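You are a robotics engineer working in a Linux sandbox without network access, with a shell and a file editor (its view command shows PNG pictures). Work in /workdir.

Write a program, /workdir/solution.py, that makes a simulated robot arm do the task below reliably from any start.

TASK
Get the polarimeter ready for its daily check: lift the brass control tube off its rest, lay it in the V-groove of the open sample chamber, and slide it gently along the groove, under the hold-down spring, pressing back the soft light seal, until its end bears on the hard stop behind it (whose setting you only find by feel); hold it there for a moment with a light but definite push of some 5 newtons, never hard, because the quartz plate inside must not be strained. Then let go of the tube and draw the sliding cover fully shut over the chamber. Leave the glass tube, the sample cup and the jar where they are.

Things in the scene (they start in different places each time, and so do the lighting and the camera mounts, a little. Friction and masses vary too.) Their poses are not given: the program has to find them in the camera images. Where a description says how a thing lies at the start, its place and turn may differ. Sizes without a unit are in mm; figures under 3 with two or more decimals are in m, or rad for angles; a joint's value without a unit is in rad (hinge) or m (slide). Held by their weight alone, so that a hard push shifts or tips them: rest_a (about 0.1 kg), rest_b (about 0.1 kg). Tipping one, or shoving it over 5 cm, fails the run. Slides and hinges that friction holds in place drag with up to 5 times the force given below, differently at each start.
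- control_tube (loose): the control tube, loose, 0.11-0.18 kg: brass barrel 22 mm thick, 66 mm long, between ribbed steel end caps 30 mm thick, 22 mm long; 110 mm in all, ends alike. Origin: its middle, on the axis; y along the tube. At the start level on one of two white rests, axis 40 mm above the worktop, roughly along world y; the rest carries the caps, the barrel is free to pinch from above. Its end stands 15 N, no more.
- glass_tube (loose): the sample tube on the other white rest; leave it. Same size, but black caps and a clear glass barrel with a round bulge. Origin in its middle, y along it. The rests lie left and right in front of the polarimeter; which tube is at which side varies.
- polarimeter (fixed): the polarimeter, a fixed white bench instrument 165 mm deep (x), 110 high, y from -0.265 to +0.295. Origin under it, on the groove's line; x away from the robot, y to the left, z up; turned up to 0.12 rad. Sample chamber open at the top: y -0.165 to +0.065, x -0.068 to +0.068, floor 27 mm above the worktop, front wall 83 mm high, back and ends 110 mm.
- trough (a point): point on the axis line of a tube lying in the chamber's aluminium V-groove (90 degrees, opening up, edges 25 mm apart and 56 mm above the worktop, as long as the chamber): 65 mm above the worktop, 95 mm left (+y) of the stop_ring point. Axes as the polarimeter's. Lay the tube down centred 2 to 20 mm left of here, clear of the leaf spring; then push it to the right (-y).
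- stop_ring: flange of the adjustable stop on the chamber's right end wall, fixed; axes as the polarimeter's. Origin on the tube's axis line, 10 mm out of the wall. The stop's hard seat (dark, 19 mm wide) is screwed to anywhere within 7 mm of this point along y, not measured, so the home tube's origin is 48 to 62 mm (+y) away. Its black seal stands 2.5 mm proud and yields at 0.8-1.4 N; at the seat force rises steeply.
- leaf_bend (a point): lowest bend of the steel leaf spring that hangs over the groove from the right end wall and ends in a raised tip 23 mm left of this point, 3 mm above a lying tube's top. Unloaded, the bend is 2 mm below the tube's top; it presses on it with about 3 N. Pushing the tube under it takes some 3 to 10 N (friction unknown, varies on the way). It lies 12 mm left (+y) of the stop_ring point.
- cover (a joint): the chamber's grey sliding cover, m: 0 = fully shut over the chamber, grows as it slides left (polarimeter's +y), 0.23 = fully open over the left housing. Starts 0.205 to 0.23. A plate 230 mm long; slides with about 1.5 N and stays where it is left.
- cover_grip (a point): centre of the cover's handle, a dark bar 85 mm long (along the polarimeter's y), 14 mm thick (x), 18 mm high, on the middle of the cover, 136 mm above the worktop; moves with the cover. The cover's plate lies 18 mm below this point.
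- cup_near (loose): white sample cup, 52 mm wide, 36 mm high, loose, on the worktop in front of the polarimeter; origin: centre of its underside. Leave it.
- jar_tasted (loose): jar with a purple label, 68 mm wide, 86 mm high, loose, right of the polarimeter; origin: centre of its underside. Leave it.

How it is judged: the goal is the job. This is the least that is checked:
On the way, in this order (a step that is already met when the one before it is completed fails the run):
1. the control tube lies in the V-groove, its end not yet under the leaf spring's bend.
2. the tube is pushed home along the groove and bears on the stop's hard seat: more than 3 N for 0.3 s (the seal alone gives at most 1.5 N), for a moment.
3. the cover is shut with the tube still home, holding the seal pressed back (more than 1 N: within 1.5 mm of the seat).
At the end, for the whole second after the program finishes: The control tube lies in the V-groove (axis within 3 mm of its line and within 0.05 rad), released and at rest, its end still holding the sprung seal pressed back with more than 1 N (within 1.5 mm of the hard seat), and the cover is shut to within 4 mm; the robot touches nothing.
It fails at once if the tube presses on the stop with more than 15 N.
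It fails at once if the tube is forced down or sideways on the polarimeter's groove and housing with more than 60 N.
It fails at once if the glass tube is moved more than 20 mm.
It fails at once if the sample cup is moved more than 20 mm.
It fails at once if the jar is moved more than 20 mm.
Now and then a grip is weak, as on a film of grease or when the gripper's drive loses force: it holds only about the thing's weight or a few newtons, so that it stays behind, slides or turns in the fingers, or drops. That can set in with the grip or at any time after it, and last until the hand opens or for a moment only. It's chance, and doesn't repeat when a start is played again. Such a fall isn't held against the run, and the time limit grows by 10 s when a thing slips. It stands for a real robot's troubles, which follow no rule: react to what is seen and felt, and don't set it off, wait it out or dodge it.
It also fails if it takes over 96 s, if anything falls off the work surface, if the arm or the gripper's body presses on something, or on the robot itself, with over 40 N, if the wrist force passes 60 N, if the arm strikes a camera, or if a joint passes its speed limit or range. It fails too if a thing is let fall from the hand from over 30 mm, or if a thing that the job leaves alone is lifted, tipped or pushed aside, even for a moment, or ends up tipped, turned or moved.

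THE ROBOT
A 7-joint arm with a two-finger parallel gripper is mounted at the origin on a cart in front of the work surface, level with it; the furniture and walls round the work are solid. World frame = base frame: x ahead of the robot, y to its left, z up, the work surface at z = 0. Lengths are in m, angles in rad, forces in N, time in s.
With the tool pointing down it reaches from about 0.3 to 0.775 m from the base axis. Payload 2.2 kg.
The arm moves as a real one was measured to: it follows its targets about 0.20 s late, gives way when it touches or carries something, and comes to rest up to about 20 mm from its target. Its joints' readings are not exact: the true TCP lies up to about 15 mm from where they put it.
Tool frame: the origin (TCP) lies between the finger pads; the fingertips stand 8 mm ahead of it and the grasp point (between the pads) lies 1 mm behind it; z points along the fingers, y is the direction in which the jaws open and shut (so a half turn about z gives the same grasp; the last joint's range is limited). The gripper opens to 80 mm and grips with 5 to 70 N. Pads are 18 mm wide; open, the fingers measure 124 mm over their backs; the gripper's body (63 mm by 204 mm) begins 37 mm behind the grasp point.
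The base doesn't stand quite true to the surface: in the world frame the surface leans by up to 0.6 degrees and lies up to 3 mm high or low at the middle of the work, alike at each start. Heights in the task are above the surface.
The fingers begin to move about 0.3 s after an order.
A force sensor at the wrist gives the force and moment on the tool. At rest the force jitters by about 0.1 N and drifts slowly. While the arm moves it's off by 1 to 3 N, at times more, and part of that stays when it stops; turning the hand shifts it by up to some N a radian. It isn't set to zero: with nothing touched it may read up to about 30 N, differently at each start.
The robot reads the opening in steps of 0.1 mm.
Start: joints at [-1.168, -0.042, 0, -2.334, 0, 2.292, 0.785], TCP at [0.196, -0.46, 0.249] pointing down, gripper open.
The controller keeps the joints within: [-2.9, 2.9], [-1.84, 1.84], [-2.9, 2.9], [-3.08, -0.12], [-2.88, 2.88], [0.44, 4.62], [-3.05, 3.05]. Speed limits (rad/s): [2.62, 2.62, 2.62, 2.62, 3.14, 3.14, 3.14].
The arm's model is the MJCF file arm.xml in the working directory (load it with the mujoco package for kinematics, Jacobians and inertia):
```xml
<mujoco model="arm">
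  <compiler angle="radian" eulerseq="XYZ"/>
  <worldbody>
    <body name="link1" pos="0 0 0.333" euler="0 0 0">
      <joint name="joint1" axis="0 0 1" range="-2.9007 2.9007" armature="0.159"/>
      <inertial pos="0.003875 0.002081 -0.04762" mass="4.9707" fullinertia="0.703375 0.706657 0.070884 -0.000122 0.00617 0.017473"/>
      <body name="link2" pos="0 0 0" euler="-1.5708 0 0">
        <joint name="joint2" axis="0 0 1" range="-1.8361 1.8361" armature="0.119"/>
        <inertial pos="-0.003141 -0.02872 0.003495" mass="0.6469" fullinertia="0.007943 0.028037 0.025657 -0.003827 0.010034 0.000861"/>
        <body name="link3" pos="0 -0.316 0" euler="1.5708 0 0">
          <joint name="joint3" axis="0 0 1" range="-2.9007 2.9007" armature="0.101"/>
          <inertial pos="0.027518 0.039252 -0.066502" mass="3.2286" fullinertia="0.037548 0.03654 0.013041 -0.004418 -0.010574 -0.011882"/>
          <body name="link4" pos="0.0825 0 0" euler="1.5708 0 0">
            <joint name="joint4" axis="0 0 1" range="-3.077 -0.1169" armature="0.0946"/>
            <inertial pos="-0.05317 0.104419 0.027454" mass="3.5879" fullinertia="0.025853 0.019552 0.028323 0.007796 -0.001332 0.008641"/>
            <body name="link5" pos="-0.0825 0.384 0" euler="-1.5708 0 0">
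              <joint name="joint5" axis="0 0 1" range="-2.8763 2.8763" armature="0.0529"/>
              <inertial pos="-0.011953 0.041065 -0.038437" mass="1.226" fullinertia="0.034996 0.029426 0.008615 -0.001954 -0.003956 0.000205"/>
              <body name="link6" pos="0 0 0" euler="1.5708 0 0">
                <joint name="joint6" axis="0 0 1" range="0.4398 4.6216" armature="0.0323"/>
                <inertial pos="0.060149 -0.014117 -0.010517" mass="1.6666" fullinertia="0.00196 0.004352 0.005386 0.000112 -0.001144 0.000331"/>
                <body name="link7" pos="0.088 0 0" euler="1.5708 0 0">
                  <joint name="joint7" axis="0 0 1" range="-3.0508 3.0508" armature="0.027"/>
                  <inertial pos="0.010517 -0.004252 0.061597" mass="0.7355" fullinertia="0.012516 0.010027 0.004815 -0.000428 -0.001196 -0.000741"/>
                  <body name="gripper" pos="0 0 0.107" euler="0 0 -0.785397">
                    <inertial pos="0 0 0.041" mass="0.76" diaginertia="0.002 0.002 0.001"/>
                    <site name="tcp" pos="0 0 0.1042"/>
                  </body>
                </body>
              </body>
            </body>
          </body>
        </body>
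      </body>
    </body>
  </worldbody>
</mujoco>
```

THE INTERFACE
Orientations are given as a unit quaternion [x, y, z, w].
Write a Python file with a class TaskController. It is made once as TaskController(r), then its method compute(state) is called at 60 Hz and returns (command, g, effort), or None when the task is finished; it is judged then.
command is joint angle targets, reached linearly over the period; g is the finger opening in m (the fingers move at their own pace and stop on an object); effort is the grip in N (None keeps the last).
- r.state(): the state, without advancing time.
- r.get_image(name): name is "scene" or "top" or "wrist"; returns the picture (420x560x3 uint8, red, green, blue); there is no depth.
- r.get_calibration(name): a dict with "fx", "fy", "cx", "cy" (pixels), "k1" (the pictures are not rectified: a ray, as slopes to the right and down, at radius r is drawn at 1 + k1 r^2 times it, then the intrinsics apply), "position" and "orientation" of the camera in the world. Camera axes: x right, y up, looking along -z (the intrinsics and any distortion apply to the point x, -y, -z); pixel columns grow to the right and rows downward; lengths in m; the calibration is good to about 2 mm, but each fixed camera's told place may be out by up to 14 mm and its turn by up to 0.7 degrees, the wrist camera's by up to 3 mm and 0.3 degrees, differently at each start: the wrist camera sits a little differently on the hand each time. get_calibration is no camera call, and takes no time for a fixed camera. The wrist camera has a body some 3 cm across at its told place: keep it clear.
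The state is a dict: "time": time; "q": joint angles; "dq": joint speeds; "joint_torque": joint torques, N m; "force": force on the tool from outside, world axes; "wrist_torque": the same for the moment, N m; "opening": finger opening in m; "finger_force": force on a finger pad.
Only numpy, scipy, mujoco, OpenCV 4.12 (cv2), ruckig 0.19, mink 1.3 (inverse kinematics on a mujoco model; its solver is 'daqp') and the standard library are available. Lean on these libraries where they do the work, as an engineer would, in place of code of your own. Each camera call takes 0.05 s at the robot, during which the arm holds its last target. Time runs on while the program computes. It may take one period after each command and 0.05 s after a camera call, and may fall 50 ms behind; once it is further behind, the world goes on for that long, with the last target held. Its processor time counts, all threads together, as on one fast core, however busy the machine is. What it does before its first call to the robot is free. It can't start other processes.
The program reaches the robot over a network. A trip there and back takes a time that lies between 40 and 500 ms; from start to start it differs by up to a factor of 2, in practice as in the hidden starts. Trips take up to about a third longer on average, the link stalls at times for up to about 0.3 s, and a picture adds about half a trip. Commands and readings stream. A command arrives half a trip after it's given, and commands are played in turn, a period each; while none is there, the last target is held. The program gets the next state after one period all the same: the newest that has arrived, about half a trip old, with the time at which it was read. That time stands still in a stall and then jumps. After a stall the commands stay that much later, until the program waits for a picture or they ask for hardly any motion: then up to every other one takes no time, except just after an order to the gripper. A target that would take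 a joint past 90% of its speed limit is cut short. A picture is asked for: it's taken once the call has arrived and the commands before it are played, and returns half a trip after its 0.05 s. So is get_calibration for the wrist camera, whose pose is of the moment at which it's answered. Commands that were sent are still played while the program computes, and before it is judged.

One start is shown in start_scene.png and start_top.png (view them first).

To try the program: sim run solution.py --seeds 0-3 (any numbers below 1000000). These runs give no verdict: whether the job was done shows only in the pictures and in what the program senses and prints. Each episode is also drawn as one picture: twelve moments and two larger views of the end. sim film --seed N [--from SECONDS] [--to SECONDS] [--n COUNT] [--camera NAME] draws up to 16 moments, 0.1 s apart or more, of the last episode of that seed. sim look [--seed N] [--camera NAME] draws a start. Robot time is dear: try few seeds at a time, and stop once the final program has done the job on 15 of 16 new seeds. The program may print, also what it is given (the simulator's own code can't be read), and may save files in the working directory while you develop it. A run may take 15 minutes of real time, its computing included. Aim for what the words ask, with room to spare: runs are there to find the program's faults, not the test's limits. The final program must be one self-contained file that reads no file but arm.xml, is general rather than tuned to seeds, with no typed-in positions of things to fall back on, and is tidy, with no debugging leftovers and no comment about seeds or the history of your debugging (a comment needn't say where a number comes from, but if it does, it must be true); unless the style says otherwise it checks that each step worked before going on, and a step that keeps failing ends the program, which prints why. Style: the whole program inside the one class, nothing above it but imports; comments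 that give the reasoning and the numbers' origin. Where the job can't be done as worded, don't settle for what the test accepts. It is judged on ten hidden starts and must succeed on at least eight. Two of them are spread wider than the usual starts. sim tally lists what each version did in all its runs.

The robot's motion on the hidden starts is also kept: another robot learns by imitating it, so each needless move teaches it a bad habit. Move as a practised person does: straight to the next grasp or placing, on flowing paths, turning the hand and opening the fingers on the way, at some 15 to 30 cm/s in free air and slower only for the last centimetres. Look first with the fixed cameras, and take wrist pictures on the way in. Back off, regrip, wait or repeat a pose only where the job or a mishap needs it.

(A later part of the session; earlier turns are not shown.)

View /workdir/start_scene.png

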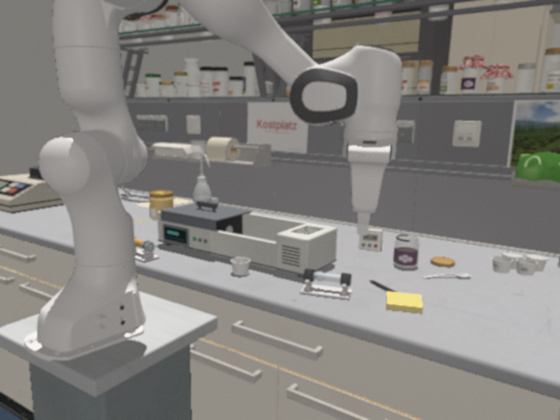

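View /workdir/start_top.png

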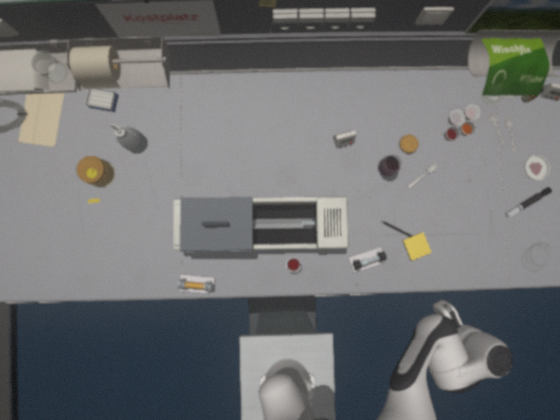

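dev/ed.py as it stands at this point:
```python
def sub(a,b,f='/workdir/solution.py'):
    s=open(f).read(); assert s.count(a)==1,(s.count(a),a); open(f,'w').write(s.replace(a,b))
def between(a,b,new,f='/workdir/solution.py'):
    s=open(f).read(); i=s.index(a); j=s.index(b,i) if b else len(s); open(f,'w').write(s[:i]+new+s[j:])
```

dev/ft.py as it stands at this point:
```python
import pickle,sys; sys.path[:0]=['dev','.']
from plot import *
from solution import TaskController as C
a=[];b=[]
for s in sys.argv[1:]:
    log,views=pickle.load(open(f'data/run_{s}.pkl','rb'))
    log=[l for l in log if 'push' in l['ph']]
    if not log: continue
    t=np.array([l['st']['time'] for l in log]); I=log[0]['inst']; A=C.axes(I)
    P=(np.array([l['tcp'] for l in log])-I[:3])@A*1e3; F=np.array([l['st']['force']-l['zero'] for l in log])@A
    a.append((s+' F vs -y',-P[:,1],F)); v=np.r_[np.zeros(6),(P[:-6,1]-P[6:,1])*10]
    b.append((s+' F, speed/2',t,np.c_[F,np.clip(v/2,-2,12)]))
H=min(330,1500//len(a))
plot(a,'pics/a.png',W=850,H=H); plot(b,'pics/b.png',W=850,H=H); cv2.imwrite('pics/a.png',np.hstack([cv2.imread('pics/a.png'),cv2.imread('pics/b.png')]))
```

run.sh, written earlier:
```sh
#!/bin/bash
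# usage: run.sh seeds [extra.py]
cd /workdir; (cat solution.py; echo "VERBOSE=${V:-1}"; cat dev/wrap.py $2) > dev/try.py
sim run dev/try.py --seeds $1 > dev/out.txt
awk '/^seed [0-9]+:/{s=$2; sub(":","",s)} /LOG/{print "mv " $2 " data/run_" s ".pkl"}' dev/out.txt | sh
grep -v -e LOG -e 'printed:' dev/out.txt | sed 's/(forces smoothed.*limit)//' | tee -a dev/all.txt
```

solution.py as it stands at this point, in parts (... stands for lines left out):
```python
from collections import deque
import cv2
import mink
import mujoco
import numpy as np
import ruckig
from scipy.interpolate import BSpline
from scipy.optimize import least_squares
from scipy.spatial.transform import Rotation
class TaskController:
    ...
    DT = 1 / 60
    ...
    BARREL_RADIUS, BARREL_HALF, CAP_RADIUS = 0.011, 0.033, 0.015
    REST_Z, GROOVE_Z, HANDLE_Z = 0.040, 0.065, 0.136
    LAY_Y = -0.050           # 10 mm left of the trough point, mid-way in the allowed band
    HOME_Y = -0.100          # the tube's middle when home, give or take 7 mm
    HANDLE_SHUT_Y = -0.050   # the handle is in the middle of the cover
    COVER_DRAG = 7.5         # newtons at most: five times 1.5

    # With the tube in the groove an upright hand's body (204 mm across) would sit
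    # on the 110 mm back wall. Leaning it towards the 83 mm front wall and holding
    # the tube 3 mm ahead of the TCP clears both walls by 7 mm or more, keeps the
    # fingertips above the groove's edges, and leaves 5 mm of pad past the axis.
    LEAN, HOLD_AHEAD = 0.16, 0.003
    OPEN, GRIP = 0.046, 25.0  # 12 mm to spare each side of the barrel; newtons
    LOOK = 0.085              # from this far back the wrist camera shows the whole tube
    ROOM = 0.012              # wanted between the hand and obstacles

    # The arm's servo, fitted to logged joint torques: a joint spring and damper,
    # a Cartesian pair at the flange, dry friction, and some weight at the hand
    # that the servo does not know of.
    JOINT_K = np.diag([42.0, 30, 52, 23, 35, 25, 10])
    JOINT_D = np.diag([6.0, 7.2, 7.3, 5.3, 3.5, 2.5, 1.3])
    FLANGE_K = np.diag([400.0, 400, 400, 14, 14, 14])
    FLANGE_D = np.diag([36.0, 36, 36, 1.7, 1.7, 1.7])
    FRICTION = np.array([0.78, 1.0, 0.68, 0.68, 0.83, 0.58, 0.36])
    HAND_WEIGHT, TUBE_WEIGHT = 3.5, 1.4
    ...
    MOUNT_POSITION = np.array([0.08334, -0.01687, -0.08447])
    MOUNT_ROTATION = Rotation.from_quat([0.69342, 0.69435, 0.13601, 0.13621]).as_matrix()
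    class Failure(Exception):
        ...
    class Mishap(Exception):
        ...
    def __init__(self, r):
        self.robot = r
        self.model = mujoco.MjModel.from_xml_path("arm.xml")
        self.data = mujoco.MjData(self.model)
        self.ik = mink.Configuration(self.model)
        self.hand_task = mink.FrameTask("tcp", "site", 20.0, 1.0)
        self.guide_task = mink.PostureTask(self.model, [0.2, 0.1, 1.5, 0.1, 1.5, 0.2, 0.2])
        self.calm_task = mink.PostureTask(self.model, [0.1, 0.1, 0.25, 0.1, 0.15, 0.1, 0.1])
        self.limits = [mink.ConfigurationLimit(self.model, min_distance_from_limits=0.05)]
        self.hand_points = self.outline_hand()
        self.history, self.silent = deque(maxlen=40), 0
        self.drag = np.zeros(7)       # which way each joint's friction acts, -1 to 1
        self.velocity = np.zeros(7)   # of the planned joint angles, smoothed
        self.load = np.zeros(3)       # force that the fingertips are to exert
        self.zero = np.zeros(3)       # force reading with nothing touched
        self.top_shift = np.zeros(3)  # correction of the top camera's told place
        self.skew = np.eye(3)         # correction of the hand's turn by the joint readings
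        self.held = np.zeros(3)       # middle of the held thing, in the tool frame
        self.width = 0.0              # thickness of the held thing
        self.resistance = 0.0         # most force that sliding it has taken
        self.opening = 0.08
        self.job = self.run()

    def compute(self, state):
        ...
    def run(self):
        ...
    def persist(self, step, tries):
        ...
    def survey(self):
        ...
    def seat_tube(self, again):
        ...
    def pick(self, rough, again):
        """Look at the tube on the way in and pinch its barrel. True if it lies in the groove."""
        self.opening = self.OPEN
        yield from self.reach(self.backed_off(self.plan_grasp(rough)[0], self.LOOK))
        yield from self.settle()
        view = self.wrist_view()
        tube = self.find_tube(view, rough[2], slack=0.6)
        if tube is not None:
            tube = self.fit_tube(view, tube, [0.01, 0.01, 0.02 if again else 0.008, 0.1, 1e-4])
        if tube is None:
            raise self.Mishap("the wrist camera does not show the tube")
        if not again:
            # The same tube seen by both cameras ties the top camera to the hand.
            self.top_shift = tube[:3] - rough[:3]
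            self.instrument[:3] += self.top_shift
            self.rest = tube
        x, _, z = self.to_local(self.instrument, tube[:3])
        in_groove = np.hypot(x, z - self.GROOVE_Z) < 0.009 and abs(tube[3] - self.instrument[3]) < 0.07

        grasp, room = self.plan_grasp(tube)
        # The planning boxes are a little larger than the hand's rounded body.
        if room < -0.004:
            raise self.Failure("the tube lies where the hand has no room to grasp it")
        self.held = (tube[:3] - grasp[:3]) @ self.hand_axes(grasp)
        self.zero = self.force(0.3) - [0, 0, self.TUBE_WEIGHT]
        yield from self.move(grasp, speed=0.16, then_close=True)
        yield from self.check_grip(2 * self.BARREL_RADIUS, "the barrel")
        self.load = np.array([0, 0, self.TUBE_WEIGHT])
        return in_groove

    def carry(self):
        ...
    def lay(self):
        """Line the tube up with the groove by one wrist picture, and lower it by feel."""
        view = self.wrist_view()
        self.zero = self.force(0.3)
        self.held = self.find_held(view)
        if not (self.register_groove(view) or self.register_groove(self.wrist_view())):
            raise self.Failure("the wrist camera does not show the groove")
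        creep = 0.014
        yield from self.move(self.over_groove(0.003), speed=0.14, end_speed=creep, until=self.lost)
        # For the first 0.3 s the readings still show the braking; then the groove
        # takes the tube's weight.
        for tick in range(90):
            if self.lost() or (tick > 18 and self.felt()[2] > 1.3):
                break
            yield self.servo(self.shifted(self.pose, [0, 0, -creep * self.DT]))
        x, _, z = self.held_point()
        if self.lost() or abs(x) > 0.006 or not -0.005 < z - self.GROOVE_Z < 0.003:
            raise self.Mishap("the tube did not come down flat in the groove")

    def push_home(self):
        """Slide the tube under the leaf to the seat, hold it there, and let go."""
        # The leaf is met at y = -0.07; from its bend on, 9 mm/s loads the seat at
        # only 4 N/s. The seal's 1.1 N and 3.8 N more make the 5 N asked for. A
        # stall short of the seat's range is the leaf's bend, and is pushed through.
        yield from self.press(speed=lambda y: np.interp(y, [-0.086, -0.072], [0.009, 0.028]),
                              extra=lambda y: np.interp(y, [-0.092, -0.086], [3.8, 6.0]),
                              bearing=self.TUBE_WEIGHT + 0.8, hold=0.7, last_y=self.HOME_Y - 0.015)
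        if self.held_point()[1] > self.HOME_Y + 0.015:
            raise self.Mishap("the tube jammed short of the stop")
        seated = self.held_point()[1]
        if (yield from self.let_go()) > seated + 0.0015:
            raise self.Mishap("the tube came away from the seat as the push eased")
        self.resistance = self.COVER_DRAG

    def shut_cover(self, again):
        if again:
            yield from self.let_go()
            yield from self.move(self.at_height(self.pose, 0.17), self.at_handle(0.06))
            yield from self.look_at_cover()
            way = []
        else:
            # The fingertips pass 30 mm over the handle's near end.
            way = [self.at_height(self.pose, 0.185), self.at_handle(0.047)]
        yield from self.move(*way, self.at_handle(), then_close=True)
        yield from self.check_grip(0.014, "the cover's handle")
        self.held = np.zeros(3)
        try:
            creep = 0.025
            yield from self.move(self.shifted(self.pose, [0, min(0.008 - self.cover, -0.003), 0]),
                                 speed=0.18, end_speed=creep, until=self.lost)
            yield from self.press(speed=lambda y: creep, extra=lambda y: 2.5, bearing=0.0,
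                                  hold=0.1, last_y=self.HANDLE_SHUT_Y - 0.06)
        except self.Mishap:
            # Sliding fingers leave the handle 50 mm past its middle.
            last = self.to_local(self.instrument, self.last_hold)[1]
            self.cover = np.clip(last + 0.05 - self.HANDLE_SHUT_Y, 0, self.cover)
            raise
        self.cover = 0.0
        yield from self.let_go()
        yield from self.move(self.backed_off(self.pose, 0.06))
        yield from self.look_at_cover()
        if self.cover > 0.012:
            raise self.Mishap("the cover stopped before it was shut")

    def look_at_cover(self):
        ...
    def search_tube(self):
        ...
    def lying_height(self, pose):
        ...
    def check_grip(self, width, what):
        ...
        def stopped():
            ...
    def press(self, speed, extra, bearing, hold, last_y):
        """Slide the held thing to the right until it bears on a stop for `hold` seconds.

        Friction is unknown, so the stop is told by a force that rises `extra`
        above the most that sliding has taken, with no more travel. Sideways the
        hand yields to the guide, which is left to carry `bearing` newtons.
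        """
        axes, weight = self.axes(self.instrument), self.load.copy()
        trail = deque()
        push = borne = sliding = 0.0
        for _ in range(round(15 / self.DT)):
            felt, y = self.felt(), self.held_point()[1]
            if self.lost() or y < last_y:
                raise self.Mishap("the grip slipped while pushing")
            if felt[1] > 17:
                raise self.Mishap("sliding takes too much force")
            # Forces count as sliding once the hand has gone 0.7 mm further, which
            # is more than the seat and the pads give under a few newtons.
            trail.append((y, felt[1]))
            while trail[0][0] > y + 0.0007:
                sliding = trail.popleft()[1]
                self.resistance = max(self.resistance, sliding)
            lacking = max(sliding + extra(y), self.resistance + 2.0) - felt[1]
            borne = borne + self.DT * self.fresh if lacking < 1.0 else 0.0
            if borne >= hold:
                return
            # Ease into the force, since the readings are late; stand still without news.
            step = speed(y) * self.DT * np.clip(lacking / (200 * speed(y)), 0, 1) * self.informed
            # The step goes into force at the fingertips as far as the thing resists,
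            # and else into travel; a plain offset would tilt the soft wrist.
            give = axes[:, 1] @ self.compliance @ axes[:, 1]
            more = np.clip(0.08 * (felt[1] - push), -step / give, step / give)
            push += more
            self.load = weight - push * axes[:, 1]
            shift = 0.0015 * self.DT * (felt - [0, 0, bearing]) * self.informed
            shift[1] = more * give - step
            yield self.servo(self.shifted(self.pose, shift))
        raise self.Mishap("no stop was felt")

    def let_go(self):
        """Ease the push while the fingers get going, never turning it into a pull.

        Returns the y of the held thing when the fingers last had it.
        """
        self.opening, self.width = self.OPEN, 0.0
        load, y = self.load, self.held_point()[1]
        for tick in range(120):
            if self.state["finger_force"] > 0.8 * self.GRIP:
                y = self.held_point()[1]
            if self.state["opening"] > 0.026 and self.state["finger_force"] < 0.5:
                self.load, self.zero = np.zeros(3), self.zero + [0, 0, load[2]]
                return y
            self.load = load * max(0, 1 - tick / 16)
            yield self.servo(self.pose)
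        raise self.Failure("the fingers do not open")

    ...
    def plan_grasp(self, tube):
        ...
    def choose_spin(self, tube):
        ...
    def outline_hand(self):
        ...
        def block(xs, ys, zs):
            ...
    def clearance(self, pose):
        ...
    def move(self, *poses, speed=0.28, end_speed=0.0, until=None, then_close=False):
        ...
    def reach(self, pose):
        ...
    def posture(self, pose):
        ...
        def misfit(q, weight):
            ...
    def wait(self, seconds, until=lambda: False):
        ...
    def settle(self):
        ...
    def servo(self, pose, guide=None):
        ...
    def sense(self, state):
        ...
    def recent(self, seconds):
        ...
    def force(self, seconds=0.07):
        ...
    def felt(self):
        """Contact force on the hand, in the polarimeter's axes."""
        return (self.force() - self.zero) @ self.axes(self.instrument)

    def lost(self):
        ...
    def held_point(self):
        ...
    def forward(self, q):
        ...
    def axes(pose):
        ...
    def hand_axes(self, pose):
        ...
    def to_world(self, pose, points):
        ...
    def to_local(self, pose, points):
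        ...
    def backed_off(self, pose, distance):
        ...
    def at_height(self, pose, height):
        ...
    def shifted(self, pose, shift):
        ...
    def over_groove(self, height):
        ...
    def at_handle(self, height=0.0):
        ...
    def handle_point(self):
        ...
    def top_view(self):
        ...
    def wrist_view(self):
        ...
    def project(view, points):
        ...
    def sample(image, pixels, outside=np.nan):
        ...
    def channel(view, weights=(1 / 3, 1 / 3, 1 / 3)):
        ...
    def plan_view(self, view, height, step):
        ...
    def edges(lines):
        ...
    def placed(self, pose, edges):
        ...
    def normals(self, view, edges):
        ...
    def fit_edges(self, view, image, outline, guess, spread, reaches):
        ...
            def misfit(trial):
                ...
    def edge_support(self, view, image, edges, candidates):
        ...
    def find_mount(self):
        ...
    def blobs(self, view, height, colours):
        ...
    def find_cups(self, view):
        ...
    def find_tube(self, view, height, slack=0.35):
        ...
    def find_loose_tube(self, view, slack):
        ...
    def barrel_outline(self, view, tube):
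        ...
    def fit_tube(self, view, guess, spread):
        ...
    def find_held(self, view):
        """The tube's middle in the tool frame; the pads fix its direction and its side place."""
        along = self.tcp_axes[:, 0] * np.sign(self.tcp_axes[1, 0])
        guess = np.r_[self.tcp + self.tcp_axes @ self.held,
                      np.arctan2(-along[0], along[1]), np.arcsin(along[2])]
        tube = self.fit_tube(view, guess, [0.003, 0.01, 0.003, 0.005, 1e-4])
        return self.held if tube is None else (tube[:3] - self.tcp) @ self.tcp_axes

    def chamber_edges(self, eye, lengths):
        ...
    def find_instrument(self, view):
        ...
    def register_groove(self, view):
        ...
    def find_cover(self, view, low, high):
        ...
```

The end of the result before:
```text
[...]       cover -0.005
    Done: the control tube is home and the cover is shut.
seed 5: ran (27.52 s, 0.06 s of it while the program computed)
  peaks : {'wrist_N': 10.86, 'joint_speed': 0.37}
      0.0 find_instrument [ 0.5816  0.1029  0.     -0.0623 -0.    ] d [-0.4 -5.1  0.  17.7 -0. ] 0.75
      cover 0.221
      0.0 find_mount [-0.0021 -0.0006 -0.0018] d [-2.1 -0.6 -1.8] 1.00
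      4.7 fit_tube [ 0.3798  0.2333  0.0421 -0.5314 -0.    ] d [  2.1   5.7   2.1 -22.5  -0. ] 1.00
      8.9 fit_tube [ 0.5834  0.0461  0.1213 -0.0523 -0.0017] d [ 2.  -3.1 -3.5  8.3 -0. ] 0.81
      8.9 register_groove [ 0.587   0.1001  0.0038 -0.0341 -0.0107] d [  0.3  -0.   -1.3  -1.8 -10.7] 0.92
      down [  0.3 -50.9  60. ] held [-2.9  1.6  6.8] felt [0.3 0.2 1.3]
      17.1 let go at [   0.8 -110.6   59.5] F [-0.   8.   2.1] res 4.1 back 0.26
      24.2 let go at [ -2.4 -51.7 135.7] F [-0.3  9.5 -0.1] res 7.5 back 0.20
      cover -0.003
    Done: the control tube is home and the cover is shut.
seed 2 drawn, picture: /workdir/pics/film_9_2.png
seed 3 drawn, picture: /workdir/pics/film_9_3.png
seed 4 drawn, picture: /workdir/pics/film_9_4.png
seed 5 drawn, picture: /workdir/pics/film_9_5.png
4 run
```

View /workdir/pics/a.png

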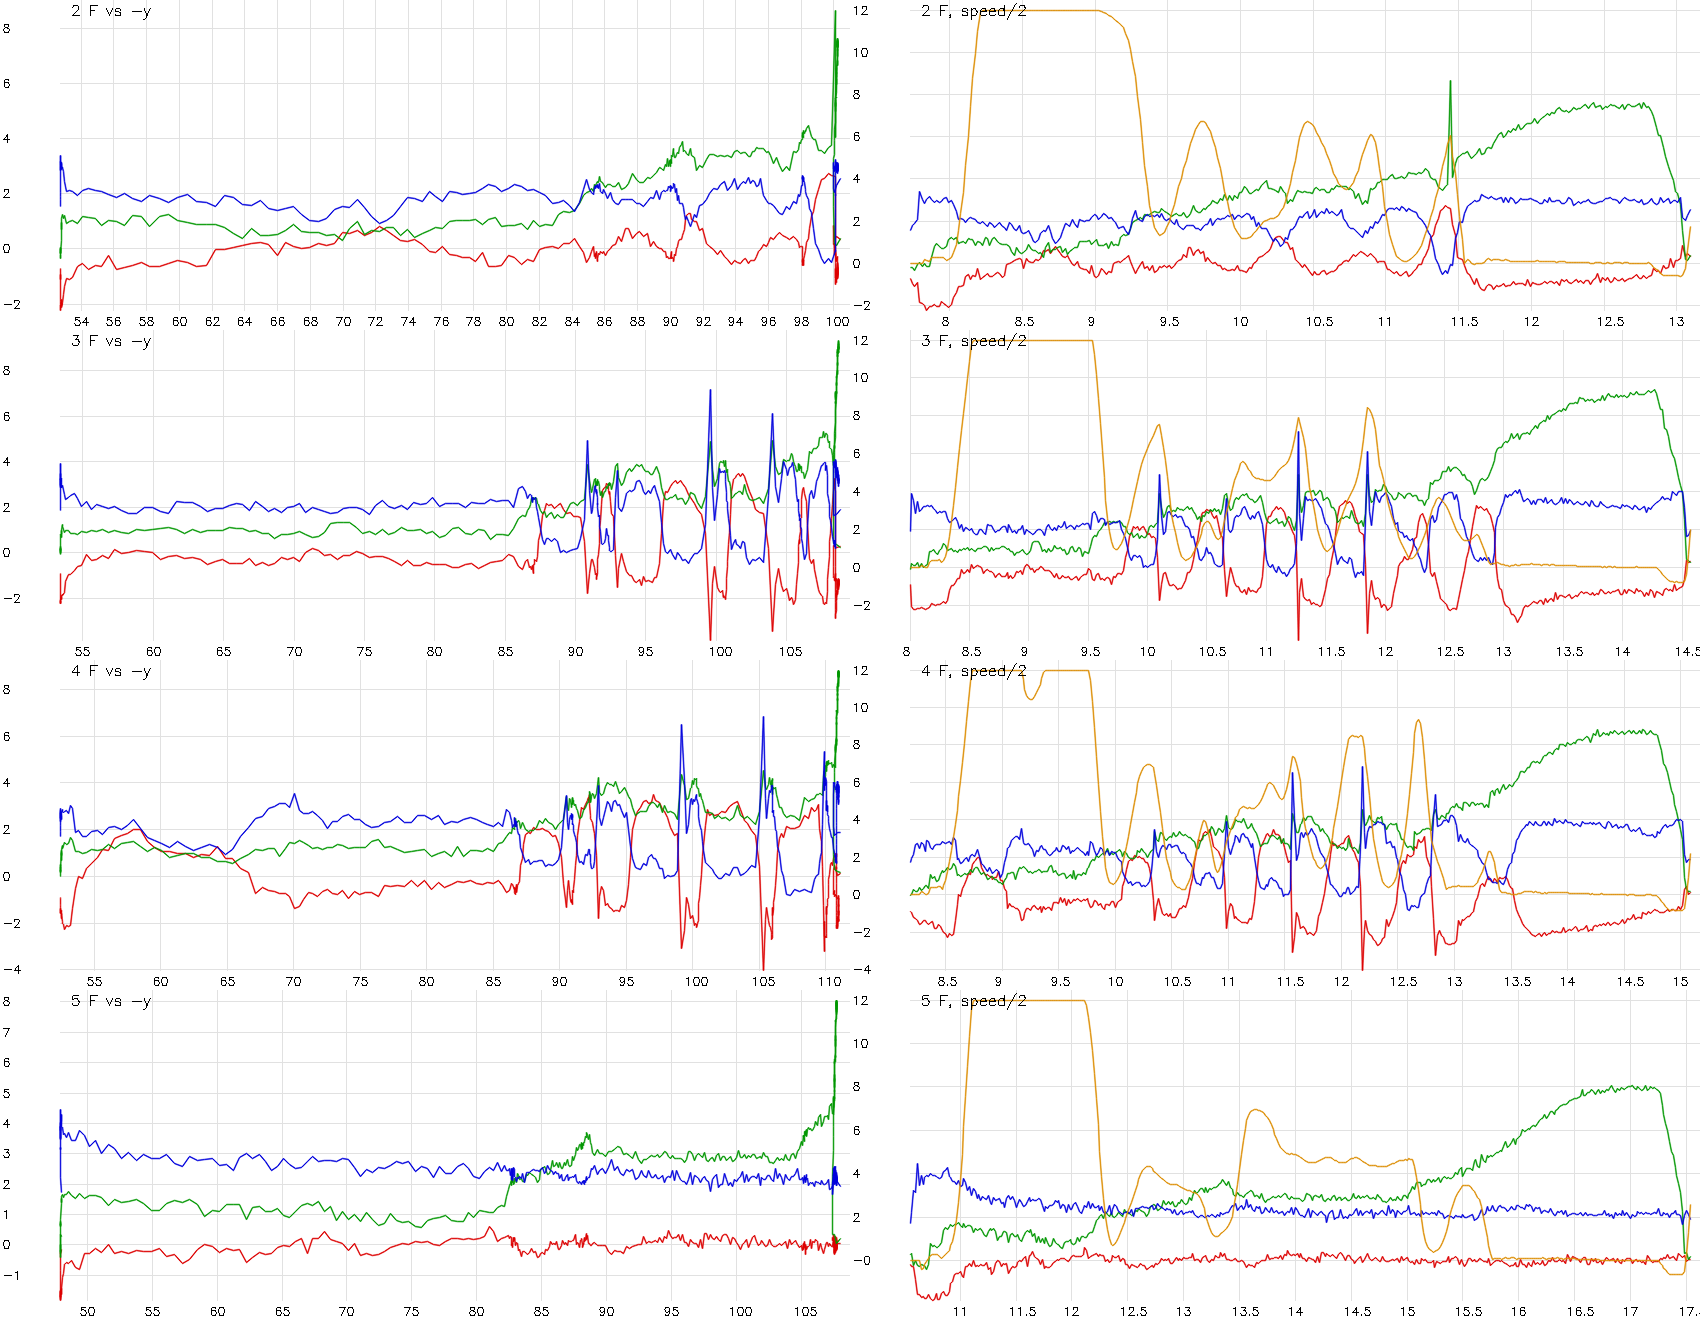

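```bash
cd /workdir; cat > dev/p5.py <<'E'
from ed import *
sub('''        axes, weight = self.axes(self.instrument), self.load.copy()
        trail = deque()
''','''        axes, trail = self.axes(self.instrument), deque()
''')
between('            more = np.clip','        raise self.Mishap("no stop','''            more = np.clip(0.05 * (felt[1] - push), -0.5 * step / give, step / give)
            push += more
            change = 1.0 * self.DT * (felt - [0, 0, bearing]) * self.informed
            change[1] = -more
            self.load = self.load + axes @ change
            yield self.servo(self.shifted(self.pose, [0, more * give - step, 0]))
''')
sub('''        load, y = self.load, self.held_point()[1]
''','''        y, easing = self.held_point()[1], 0.85 * self.load / 16
''')
sub('''                self.load, self.zero = np.zeros(3), self.zero + [0, 0, load[2]]
''','''                self.load = np.zeros(3)
''')
sub('self.load = load * max(0, 1 - tick / 16)','self.load = self.load - along * (along @ easing) * (tick < 16)')
sub('''        for tick in range(120):
''','''        along = self.axes(self.instrument)[:, 1]
        for tick in range(120):
''')
sub('''        self.resistance = self.COVER_DRAG
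''','')
sub('''        self.held = np.zeros(3)
        try:''','''        self.held, self.resistance = np.zeros(3), self.COVER_DRAG
        try:''')
sub('self.zero = self.force(0.3) - [0, 0, self.TUBE_WEIGHT]','self.zero = self.force(0.3)  ')
sub('''        self.zero = self.force(0.3)
''','''        self.zero = self.force(0.3) + [0, 0, self.TUBE_WEIGHT]
''')
sub('self.force(0.3)  \n','self.force(0.3)\n')
sub('self.felt()[2] > 1.3','self.felt()[2] > 0')
sub('bearing=self.TUBE_WEIGHT + 0.8, hold=0.7, last_y=self.HOME_Y - 0.015','bearing=0.8, hold=0.7, last_y=self.HOME_Y - 0.02')
sub('[-0.092, -0.086], [3.8, 6.0]','[-0.094, -0.088], [3.9, 6.0]')
sub('3.8 N more','3.9 N more')
sub('[0.003, 0.01, 0.003, 0.005, 1e-4]','[0.002, 0.01, 2e-5, 0.005, 1e-4]')
sub("the pads fix its direction and its side place","the pads fix all but its place lengthwise")
sub('0.16, 0.003\n','0.16, 0.0035\n')
sub('the tube 3 mm ahead','the tube 3.5 mm ahead'); sub('leaves 5 mm of pad','leaves 4.5 mm of pad')
sub('"""Contact force on the hand,','"""Force on the hand, a held tube\'s weight included,')
sub('-0.005 < z - self.GROOVE_Z < 0.003','-0.006 < z - self.GROOVE_Z < 0.0025')
E
python dev/p5.py; for s in 4 15 20 32; do V=0 dev/run.sh $s; done; python dev/ft.py 4 15 20 32
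```

View /workdir/pics/a.png

```text
seed 4: ran (24.72 s, 0.09 s of it while the program computed)
  peaks : {'wrist_N': 11.04, 'joint_speed': 0.4}
      cover 0.214
      down [ -1.1 -50.1  64.2] held [-0.   0.   3.5] felt [-0.3  0.3  0.2]
      14.8 let go at [  -0.9 -110.8   63.8] F [-0.   8.7  0.8] res 4.9 back 0.31
      21.4 let go at [ -2.3 -55.6 136.6] F [-0.6  9.   0.1] res 7.5 back 0.20
      cover -0.005
    Done: the control tube is home and the cover is shut.
seed 4 drawn, picture: /workdir/pics/film_10_4.png
1 run
seed 15: ran (25.66 s, 0.07 s of it while the program computed)
  peaks : {'wrist_N': 9.58, 'joint_speed': 0.46}
      cover 0.227
      down [ -1.7 -50.4  65.4] held [0.8 0.3 3.5] felt [-1.4  0.2  0.4]
      15.2 let go at [  -2.5 -103.3   65.1] F [-0.   8.6  0.8] res 4.7 back 0.26
      22.3 let go at [ -2.6 -49.2 135.9] F [-0.1  9.7  0. ] res 7.5 back 0.20
      cover -0.012
    Done: the control tube is home and the cover is shut.
seed 15 drawn, picture: /workdir/pics/film_11_15.png
1 run
seed 20: ran (26.97 s, 0.23 s of it while the program computed)
  peaks : {'wrist_N': 9.47, 'joint_speed': 0.27}
      cover 0.231
    Mishap at 3.9 s: the wrist camera does not show the tube
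      3.9 let go at [-271.3  348.6  125.9] F [15.4 -3.5  3.4] res 0.0 back 0.00
    Mishap at 5.4 s: the wrist camera does not show the tube
      5.4 let go at [-254.8  386.7  102.3] F [15.4 -3.4  3.2] res 0.0 back 0.00
      down [ -1.5 -50.   63.8] held [-3.   0.6  3.4] felt [-0.7  0.3  0.1]
      17.8 let go at [ -2.3 -96.   63.7] F [-0.1  8.9  0.8] res 5.2 back 0.32
      23.8 let go at [ -2.3 -44.9 136.2] F [-0.7  8.9 -0.2] res 7.5 back 0.17
      cover 0.011
    Done: the control tube is home and the cover is shut.
seed 20 drawn, picture: /workdir/pics/film_12_20.png
1 run
seed 32: ran (32.92 s, 0.41 s of it while the program computed)
  peaks : {'wrist_N': 7.01, 'joint_speed': 0.56}
      cover 0.226
    Mishap at 4.7 s: the wrist camera does not show the tube
      4.7 let go at [-201.1  155.6  108.8] F [ 5.9 -2.9 10.3] res 0.0 back 0.00
      down [ -0.3 -51.   61.3] held [-1.9  1.6  3.8] felt [-0.2 -0.2  0.2]
    Mishap at 17.4 s: the grip slipped while pushing
      17.4 let go at [  -0.4 -120.1   61.1] F [-0.   2.5  0.6] res 2.5 back -1.04
      down [  -1.9 -109.4   64.1] held [-0.  -0.   3.5] felt [-3.5 -0.4  3.4]
    Mishap at 23.5 s: the grip slipped while pushing
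      23.5 let go at [  -2.  -120.    64.1] F [ 0.9  2.8 -0.5] res 3.4 back -1.23
      down [  -1.6 -121.6   62.6] held [0.  0.  3.5] felt [-4.1 -0.4  3.8]
    Mishap at 27.5 s: the grip slipped while pushing
      27.5 let go at [  -1.6 -121.6   62.6] F [-4.1 -0.4  3.8] res 3.4 back 0.00
      down [  -1.6 -121.7   62.6] held [-0.  -0.   3.5] felt [-4.3 -0.4  3.9]
    Mishap at 31.5 s: the grip slipped while pushing
    Stopped: the grip slipped while pushing, after 5 tries
seed 32 drawn, picture: /workdir/pics/film_13_32.png
1 run
```

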